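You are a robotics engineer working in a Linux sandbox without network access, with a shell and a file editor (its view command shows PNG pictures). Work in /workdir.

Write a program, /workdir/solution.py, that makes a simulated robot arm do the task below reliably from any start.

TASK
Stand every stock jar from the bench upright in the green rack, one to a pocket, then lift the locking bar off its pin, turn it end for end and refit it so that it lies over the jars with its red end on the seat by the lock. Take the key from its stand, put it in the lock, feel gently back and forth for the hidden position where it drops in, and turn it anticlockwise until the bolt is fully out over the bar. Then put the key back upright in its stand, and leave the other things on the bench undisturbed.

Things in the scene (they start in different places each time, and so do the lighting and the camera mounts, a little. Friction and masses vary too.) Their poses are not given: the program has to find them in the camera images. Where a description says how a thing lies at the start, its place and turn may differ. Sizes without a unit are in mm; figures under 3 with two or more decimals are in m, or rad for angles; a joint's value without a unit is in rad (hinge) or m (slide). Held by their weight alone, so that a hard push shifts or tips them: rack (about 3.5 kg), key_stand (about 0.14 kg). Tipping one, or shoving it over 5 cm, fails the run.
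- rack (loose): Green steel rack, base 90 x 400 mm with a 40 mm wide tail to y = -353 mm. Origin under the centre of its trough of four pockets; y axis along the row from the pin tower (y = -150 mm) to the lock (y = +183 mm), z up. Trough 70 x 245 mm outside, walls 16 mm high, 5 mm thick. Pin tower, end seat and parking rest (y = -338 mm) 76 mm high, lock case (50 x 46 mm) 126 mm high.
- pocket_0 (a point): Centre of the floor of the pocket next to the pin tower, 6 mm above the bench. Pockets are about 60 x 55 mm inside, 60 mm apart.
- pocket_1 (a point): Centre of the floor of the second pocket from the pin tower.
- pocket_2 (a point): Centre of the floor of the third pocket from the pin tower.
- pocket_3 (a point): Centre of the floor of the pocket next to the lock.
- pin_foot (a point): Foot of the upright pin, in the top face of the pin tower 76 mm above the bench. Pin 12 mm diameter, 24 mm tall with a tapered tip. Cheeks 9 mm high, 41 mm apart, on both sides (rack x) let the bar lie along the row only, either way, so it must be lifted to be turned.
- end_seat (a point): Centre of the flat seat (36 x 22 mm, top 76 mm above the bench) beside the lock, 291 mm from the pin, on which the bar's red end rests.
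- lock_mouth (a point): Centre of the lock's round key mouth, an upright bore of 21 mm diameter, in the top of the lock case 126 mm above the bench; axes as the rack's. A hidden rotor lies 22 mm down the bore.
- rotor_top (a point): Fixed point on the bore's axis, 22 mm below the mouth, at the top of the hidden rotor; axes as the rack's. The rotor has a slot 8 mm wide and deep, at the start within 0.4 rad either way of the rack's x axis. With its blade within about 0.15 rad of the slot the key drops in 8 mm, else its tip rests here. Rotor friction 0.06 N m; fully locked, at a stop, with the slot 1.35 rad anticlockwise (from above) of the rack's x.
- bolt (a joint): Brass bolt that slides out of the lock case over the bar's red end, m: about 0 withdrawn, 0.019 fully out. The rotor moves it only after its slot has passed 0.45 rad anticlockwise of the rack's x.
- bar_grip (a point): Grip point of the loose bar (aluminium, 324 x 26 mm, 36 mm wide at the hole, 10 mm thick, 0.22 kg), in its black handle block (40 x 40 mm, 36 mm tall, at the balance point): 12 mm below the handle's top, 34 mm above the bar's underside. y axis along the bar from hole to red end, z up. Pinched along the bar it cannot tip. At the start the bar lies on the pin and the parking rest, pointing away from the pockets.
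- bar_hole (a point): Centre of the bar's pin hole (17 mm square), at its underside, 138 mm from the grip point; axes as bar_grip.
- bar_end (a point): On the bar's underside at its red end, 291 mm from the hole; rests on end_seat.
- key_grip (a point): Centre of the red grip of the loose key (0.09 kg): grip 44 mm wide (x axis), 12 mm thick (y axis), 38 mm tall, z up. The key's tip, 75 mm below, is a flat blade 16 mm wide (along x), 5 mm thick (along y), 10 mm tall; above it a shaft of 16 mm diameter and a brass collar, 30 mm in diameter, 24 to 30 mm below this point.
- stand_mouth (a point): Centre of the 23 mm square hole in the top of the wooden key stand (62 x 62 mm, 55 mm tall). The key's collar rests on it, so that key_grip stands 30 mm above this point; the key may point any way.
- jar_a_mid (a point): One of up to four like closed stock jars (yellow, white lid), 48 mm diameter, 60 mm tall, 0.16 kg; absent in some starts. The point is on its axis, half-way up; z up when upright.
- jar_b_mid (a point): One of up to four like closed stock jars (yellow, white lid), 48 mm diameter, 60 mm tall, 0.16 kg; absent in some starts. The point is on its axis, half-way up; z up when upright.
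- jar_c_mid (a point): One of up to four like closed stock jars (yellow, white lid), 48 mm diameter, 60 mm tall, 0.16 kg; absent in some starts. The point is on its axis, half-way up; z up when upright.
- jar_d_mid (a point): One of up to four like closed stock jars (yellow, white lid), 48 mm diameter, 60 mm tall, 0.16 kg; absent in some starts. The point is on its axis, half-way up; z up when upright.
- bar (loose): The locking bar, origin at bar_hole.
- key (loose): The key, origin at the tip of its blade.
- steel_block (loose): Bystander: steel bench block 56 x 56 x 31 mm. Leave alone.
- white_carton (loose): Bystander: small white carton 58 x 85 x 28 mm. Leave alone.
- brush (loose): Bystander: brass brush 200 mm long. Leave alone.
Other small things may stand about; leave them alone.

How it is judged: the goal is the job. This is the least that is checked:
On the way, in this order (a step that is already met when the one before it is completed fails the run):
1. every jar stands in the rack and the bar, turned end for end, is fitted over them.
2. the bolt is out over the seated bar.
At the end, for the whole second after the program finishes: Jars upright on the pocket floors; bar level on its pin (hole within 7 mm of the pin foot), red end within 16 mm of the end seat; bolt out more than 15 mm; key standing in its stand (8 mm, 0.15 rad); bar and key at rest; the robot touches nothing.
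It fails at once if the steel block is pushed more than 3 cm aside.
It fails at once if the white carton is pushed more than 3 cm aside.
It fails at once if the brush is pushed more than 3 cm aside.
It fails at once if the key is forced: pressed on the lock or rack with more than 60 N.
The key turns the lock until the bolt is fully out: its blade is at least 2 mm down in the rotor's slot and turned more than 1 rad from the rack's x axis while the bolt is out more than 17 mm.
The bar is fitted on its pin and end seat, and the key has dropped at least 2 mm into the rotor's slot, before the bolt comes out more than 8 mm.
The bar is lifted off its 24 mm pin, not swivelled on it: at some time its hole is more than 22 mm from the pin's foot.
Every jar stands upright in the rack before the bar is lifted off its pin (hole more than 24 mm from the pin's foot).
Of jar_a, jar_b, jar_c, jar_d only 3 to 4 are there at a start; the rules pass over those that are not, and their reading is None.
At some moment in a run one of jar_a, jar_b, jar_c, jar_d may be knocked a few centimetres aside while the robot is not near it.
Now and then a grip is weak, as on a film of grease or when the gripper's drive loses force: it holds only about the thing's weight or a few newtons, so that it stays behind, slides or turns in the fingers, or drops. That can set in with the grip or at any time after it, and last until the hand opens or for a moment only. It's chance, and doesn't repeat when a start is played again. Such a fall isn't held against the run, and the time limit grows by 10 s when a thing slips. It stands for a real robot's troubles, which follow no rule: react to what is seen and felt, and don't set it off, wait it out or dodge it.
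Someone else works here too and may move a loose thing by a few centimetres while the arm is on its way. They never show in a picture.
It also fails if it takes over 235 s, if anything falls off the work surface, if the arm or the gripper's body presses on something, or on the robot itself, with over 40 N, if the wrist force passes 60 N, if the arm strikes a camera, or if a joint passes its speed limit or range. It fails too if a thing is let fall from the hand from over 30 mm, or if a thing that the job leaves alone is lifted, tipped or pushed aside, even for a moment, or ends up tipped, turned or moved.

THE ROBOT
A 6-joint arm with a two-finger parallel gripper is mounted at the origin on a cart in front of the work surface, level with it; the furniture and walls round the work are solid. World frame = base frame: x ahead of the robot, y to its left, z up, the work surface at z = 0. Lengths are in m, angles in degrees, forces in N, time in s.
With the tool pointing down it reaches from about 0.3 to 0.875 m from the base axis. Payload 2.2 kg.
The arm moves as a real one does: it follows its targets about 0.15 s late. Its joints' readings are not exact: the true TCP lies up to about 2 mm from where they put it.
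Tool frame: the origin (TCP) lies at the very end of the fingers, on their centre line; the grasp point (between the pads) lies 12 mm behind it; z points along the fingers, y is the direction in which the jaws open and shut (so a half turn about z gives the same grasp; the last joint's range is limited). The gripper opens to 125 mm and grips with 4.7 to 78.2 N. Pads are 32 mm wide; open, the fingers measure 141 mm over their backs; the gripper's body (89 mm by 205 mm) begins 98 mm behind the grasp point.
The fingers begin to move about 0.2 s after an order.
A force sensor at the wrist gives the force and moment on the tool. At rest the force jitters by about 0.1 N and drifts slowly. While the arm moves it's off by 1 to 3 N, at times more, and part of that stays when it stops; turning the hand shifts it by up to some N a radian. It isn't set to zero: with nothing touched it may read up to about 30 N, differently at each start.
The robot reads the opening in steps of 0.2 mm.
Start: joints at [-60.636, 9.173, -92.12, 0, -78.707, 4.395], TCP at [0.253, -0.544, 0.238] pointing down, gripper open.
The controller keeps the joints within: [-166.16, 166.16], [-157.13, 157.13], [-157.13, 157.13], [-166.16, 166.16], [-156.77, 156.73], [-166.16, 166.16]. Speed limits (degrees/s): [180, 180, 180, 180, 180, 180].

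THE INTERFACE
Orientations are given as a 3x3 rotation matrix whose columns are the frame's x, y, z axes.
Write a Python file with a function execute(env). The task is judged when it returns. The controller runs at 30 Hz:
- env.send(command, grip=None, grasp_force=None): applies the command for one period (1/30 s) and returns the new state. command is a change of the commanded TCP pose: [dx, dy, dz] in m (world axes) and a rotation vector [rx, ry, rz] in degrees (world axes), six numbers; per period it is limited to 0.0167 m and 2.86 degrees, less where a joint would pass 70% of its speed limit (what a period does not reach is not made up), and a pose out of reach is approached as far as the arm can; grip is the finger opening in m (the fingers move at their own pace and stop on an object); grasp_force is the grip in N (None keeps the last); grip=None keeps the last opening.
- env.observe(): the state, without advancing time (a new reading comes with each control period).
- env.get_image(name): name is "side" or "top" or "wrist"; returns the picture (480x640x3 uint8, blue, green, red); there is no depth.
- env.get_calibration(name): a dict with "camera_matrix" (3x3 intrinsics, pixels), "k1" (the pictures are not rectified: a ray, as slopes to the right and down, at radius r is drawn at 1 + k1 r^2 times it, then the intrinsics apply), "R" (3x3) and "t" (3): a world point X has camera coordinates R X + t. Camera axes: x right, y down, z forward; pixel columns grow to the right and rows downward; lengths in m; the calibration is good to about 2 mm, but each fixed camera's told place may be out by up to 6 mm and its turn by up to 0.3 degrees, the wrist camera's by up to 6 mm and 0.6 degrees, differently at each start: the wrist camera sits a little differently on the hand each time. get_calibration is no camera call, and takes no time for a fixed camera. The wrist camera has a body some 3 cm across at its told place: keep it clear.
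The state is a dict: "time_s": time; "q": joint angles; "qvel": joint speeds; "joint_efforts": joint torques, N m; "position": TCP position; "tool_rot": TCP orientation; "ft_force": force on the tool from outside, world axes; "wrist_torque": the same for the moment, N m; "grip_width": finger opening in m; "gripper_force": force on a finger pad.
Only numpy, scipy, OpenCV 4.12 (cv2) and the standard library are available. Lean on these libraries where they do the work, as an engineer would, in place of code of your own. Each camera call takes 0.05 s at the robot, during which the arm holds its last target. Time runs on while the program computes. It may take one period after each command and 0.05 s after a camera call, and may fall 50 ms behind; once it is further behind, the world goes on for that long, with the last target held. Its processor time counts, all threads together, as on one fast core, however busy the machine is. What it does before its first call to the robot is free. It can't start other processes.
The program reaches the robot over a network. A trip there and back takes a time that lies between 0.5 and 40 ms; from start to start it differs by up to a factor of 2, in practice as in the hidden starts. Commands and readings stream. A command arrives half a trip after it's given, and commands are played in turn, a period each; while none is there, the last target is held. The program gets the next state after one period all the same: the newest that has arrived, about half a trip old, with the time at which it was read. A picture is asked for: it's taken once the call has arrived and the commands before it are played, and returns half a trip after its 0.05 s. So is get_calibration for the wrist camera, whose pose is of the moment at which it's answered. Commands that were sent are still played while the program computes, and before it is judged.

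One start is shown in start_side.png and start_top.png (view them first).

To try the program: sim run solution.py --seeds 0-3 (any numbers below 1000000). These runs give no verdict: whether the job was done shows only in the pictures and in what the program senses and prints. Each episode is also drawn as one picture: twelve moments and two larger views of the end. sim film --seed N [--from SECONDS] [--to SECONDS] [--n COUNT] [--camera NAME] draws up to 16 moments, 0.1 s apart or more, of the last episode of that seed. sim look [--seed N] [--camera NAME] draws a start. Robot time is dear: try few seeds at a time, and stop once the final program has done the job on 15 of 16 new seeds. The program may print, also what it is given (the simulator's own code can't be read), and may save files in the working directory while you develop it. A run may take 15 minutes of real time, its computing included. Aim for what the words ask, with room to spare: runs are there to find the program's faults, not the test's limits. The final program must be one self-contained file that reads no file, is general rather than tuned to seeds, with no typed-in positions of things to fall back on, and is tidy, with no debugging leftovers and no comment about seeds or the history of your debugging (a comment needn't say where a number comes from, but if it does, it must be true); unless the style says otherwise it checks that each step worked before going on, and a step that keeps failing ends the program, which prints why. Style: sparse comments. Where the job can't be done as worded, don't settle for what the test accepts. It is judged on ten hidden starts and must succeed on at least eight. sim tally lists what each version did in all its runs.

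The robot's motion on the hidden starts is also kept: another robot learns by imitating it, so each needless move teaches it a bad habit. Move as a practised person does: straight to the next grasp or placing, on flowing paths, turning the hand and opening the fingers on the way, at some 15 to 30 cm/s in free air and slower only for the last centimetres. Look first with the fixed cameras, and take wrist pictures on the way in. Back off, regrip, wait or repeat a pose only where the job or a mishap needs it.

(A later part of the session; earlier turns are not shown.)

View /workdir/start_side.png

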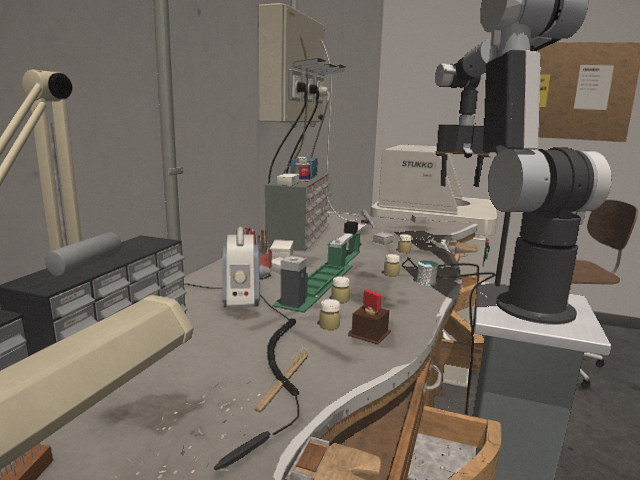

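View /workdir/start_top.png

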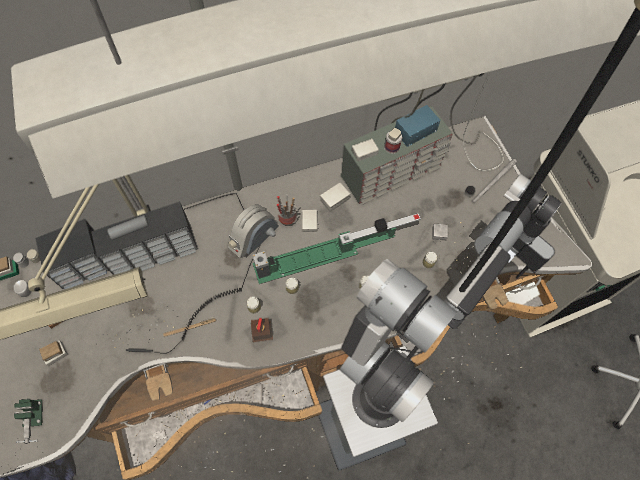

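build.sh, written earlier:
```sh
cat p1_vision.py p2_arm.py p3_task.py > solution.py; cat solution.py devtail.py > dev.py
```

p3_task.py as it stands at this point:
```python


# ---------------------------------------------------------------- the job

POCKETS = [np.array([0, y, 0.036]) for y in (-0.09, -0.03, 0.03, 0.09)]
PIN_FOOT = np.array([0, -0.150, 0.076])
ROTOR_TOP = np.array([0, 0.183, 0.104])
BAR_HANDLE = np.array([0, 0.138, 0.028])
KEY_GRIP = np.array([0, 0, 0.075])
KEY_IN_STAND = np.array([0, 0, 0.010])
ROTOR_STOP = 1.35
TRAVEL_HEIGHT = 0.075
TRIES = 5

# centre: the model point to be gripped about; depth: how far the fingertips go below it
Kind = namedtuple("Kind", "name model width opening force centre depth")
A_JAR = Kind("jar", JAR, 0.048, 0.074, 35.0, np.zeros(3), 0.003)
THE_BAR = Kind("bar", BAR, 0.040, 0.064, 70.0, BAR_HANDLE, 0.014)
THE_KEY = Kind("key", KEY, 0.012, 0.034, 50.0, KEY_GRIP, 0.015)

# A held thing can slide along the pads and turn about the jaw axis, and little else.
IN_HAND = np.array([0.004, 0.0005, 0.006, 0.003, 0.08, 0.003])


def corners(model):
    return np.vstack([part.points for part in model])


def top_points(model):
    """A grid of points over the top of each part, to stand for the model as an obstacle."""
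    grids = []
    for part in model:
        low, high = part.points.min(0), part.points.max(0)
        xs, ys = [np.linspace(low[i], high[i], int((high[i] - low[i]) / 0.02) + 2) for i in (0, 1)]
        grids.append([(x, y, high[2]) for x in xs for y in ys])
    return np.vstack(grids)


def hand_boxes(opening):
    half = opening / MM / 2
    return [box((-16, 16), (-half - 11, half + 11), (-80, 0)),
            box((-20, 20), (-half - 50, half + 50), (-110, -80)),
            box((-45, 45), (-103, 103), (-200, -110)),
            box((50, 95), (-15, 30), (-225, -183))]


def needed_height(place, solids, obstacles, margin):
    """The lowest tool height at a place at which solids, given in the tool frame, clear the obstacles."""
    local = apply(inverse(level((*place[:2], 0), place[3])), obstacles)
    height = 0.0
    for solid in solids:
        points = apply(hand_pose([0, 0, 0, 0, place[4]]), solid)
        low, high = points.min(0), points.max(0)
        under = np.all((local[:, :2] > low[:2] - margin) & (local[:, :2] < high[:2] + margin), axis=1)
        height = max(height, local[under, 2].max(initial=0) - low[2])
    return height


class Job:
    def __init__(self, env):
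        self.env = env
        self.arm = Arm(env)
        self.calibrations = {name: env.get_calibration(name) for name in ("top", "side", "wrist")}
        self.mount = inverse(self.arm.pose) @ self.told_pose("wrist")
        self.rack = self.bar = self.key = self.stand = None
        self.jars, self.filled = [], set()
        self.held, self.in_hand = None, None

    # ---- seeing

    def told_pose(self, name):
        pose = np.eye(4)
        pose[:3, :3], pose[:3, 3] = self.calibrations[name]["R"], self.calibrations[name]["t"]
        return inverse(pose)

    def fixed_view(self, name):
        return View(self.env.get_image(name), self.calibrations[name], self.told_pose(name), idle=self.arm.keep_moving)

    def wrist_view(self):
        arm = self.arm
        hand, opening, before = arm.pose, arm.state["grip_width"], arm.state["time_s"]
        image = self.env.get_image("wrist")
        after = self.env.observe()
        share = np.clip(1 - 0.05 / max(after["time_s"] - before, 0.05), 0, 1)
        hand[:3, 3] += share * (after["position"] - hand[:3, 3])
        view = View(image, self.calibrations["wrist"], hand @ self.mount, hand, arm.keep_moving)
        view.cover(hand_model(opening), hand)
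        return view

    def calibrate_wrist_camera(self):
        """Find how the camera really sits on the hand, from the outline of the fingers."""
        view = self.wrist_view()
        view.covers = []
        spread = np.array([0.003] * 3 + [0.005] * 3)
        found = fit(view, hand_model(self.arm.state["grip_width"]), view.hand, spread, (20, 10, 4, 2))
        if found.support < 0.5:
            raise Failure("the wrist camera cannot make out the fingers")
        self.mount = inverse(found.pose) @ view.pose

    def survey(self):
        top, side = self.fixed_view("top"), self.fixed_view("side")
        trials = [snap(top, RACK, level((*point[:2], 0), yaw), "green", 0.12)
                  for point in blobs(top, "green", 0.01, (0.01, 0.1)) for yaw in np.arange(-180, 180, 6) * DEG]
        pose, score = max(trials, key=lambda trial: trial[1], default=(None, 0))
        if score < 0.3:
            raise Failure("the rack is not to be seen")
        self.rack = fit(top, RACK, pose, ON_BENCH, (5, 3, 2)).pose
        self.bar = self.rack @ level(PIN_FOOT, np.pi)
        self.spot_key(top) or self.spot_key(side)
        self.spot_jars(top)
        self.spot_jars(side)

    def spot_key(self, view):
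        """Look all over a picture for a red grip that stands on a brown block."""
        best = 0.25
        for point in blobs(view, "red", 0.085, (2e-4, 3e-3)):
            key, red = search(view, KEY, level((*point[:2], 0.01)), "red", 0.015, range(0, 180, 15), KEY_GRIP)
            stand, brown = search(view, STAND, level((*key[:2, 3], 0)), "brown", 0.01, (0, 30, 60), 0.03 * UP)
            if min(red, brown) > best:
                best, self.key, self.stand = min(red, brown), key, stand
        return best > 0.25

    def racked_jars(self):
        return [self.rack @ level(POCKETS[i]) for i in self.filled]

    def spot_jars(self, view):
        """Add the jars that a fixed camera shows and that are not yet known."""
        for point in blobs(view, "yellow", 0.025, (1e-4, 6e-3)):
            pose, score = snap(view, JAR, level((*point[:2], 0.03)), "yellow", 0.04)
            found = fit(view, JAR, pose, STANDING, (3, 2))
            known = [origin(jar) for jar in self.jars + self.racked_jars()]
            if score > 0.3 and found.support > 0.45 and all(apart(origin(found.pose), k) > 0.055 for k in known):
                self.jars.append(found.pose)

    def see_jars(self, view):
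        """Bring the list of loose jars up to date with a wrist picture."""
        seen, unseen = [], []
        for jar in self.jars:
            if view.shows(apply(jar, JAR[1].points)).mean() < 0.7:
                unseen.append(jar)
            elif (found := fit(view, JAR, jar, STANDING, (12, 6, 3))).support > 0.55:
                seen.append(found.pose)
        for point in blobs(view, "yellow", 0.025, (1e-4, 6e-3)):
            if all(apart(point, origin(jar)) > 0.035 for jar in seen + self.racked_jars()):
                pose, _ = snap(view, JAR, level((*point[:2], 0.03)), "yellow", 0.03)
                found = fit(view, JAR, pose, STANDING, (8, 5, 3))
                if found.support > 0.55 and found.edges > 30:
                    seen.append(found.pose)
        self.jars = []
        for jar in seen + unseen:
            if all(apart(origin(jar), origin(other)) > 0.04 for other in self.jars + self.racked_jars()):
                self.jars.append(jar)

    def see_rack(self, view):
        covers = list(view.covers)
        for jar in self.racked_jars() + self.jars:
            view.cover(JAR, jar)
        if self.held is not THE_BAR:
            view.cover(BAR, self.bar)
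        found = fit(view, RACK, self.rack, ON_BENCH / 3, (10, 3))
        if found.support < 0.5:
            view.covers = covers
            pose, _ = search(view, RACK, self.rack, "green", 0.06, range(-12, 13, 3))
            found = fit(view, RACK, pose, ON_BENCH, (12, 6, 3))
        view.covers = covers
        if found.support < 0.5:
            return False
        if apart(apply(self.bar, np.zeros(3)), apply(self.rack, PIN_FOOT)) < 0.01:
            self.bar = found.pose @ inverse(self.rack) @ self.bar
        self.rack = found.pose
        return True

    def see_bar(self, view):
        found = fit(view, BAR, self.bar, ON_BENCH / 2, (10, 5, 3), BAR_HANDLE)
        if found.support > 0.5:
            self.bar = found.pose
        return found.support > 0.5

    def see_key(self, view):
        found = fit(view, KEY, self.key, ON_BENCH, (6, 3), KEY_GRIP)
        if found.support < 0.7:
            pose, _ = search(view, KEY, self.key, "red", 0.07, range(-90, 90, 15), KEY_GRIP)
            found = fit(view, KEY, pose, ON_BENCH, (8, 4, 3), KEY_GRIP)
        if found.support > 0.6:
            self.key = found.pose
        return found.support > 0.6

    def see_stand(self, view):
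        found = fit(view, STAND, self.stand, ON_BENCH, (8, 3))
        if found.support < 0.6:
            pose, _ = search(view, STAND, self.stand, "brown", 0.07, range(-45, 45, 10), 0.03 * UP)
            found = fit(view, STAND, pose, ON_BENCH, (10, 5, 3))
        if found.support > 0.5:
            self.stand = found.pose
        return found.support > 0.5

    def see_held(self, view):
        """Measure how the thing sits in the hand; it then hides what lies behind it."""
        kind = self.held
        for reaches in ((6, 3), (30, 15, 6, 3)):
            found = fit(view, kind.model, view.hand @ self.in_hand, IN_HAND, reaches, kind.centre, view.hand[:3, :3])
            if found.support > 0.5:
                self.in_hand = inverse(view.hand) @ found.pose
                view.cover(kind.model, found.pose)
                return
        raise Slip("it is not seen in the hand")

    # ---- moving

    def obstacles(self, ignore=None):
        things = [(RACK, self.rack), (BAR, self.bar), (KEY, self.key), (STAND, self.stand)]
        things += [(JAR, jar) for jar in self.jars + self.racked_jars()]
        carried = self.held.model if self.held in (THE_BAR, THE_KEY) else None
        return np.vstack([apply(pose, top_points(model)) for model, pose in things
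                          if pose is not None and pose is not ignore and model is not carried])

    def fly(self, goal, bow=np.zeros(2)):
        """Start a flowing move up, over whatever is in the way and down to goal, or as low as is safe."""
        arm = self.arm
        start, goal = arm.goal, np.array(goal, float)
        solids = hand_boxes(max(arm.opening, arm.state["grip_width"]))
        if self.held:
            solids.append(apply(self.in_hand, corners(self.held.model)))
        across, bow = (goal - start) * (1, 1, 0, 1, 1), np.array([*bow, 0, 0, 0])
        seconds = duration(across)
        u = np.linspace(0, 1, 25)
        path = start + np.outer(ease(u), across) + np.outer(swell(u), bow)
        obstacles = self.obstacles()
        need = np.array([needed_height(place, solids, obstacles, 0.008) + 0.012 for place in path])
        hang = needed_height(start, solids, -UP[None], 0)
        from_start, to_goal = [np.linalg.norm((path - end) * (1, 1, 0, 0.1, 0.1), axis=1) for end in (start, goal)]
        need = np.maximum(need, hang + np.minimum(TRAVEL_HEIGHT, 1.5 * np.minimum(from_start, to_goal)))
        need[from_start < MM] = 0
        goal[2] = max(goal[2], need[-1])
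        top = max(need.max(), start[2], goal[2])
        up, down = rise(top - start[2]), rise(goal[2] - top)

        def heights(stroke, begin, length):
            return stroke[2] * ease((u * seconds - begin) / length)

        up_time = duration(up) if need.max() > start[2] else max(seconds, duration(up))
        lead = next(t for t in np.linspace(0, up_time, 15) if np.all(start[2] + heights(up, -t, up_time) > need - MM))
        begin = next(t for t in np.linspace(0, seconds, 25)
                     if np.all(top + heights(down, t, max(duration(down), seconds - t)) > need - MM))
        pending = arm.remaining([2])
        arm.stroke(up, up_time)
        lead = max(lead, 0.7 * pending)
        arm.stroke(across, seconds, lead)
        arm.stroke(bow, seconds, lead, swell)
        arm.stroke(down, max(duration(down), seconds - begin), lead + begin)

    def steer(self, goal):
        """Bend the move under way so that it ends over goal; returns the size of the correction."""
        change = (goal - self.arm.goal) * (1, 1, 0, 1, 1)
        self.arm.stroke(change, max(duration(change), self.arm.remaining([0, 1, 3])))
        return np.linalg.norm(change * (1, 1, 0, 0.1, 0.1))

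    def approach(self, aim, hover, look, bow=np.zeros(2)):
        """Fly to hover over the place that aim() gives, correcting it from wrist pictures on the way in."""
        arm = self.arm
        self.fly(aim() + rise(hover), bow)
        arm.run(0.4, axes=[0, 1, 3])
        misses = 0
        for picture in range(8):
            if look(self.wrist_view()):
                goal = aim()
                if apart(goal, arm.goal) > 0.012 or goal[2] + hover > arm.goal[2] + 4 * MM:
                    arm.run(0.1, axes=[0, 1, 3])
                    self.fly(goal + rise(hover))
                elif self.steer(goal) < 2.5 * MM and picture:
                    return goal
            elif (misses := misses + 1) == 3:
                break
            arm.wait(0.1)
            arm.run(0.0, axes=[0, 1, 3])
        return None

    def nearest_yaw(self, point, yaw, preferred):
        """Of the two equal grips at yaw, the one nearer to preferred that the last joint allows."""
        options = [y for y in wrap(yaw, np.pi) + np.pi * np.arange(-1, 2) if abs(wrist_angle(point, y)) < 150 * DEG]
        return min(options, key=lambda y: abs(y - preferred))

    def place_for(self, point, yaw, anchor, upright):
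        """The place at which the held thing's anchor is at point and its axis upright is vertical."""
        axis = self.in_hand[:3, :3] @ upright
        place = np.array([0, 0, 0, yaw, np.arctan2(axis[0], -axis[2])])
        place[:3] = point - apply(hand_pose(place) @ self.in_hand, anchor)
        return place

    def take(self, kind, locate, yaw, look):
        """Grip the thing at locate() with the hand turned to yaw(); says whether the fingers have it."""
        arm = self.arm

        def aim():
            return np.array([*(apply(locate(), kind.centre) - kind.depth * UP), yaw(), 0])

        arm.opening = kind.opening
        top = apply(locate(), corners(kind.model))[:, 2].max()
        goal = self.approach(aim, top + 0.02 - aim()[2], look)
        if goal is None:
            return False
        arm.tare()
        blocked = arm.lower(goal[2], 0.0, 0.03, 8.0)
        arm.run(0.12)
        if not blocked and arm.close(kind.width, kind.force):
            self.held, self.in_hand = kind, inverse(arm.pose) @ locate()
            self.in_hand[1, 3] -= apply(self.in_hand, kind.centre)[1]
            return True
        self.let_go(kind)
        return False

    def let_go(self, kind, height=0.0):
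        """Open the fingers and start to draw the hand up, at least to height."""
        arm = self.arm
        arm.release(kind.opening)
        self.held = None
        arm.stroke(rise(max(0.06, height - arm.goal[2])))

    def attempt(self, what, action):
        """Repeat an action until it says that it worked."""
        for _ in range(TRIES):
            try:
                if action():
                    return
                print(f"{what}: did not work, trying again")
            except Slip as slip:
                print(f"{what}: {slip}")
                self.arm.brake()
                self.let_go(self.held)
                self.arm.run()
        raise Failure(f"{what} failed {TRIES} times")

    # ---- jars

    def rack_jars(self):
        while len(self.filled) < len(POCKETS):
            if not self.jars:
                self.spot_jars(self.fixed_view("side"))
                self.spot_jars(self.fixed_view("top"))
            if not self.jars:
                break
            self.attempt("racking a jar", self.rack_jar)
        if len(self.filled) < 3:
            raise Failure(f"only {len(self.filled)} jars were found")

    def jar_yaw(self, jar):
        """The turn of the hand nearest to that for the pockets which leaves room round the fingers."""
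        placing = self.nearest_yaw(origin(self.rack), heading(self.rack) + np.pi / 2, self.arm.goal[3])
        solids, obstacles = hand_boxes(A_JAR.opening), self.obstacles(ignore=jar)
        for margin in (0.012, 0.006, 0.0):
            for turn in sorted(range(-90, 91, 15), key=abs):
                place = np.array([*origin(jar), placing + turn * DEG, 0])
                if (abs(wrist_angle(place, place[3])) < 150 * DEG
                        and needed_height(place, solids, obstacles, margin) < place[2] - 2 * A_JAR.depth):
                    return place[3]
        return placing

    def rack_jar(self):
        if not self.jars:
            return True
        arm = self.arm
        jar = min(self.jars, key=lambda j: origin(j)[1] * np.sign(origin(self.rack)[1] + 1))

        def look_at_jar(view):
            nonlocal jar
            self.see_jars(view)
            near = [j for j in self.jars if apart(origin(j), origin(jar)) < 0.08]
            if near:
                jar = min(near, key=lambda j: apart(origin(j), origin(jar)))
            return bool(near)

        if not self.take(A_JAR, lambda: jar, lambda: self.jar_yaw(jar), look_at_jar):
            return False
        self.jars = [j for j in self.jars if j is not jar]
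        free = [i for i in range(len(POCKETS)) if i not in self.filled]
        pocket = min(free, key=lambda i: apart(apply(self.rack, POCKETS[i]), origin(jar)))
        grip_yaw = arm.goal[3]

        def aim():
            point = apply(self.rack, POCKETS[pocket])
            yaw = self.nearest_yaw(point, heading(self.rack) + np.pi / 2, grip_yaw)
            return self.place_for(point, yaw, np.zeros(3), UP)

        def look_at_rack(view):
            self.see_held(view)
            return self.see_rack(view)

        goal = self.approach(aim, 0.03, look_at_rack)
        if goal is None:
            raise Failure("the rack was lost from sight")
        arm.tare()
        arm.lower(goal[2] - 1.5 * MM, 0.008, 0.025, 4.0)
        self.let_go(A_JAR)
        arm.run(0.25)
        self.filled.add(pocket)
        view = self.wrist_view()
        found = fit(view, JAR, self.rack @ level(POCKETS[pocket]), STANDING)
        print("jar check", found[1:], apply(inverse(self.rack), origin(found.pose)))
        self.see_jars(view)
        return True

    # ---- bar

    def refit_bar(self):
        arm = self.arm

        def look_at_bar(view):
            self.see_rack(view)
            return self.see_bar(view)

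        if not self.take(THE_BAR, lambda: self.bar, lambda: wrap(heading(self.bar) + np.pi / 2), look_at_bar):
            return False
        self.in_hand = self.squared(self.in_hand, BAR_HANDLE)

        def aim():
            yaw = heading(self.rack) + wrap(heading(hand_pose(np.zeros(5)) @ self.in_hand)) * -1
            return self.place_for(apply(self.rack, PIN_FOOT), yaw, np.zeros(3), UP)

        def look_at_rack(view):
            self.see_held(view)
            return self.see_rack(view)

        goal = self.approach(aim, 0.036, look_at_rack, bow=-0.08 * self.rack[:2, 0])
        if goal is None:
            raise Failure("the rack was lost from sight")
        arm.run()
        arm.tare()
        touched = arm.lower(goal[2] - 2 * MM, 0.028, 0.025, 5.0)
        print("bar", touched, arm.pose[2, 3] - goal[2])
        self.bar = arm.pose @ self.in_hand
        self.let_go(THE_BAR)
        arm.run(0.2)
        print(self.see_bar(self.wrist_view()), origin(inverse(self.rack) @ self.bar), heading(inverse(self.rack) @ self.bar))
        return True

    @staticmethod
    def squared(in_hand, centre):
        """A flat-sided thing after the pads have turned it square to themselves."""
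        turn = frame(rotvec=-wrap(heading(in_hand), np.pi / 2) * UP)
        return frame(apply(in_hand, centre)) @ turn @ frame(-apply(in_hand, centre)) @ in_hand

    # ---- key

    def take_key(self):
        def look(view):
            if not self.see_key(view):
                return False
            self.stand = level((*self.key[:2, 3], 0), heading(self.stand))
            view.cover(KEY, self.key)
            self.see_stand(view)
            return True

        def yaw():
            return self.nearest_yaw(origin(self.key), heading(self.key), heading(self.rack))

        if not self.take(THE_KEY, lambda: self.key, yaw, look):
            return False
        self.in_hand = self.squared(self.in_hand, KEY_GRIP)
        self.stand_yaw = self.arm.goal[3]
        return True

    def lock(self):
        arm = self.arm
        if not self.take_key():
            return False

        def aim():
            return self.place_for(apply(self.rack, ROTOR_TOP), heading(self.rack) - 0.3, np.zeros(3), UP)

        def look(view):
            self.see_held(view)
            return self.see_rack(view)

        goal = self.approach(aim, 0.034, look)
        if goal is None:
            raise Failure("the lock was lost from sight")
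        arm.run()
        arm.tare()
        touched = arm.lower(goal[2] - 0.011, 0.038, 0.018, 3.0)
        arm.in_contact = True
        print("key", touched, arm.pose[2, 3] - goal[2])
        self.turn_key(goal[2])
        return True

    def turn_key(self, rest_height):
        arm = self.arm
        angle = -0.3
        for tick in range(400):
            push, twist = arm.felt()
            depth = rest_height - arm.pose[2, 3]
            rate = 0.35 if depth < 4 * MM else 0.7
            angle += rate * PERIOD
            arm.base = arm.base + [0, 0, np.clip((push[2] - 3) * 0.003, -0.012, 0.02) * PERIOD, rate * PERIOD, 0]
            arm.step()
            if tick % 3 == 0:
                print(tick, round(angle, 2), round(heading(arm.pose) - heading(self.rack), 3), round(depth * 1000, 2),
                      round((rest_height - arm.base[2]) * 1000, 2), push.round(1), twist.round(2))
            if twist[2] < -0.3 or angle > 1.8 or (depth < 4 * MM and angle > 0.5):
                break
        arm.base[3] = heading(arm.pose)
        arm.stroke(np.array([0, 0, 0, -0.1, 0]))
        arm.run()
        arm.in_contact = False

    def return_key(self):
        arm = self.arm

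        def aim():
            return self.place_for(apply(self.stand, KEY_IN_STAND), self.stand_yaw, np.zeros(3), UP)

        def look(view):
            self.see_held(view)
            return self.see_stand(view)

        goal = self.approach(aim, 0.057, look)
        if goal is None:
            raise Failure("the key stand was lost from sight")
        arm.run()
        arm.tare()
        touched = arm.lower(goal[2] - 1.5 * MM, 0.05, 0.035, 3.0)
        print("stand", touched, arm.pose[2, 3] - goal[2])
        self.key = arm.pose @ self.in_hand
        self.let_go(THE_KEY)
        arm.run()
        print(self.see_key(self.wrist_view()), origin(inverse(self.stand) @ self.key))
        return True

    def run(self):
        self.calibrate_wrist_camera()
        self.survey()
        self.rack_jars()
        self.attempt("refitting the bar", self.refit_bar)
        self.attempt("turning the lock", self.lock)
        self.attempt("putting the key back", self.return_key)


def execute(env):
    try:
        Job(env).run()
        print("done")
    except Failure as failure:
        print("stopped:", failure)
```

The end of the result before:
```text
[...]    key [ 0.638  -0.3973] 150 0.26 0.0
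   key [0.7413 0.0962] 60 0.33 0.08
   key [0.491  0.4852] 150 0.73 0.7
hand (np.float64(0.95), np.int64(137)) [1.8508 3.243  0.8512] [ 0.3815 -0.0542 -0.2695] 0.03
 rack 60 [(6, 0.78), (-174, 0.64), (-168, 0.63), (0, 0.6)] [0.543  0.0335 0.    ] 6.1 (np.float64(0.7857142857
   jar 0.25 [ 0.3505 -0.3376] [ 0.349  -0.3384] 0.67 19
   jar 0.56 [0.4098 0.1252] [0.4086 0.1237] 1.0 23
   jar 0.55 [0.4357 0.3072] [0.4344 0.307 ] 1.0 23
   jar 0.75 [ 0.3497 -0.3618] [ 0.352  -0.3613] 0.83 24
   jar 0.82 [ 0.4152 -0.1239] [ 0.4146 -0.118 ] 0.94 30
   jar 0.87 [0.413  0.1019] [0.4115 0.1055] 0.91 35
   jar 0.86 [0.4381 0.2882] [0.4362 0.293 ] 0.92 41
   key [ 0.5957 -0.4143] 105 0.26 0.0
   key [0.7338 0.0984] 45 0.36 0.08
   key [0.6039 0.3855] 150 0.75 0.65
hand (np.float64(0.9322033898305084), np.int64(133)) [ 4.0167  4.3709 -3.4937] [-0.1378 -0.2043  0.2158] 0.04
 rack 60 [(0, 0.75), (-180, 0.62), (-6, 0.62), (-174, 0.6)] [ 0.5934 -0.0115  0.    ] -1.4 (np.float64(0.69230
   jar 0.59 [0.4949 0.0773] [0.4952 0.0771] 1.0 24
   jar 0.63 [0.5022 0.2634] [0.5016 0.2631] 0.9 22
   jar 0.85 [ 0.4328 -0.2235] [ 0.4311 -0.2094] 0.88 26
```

```bash
cd /workdir; sed -i 's/key=lambda j: origin(j)\[1\] \* np.sign(origin(self.rack)\[1\] + 1))/key=lambda j: apart(origin(j), arm.goal))/' p3_task.py; sh build.sh; time sim run dev.py --seeds 0
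```

```text
seed 0: ran (18.7 s, 0.44 s of it while the program computed)
  peaks (forces smoothed over 0.04 s; joint_speed as a share of its limit): {'wrist_N': 3.79, 'joint_speed': 0.29}
  printed:
    [7.4] jar check (np.float64(0.6666666666666666), np.int64(72)) [ 0.0001 -0.0909  0.036 ]
    [12.2] jar check (np.float64(0.68), np.int64(75)) [-0.0003 -0.0301  0.036 ]
    [13.9] racking a jar: did not work, trying again
    [17.4] stopped: the rack was lost from sight
    log 0.2404_0.5657
seed 0 drawn, picture: /workdir/pics/film_14_0.png
1 run

real	0m49.274s
user	0m0.045s
sys	0m0.006s
```

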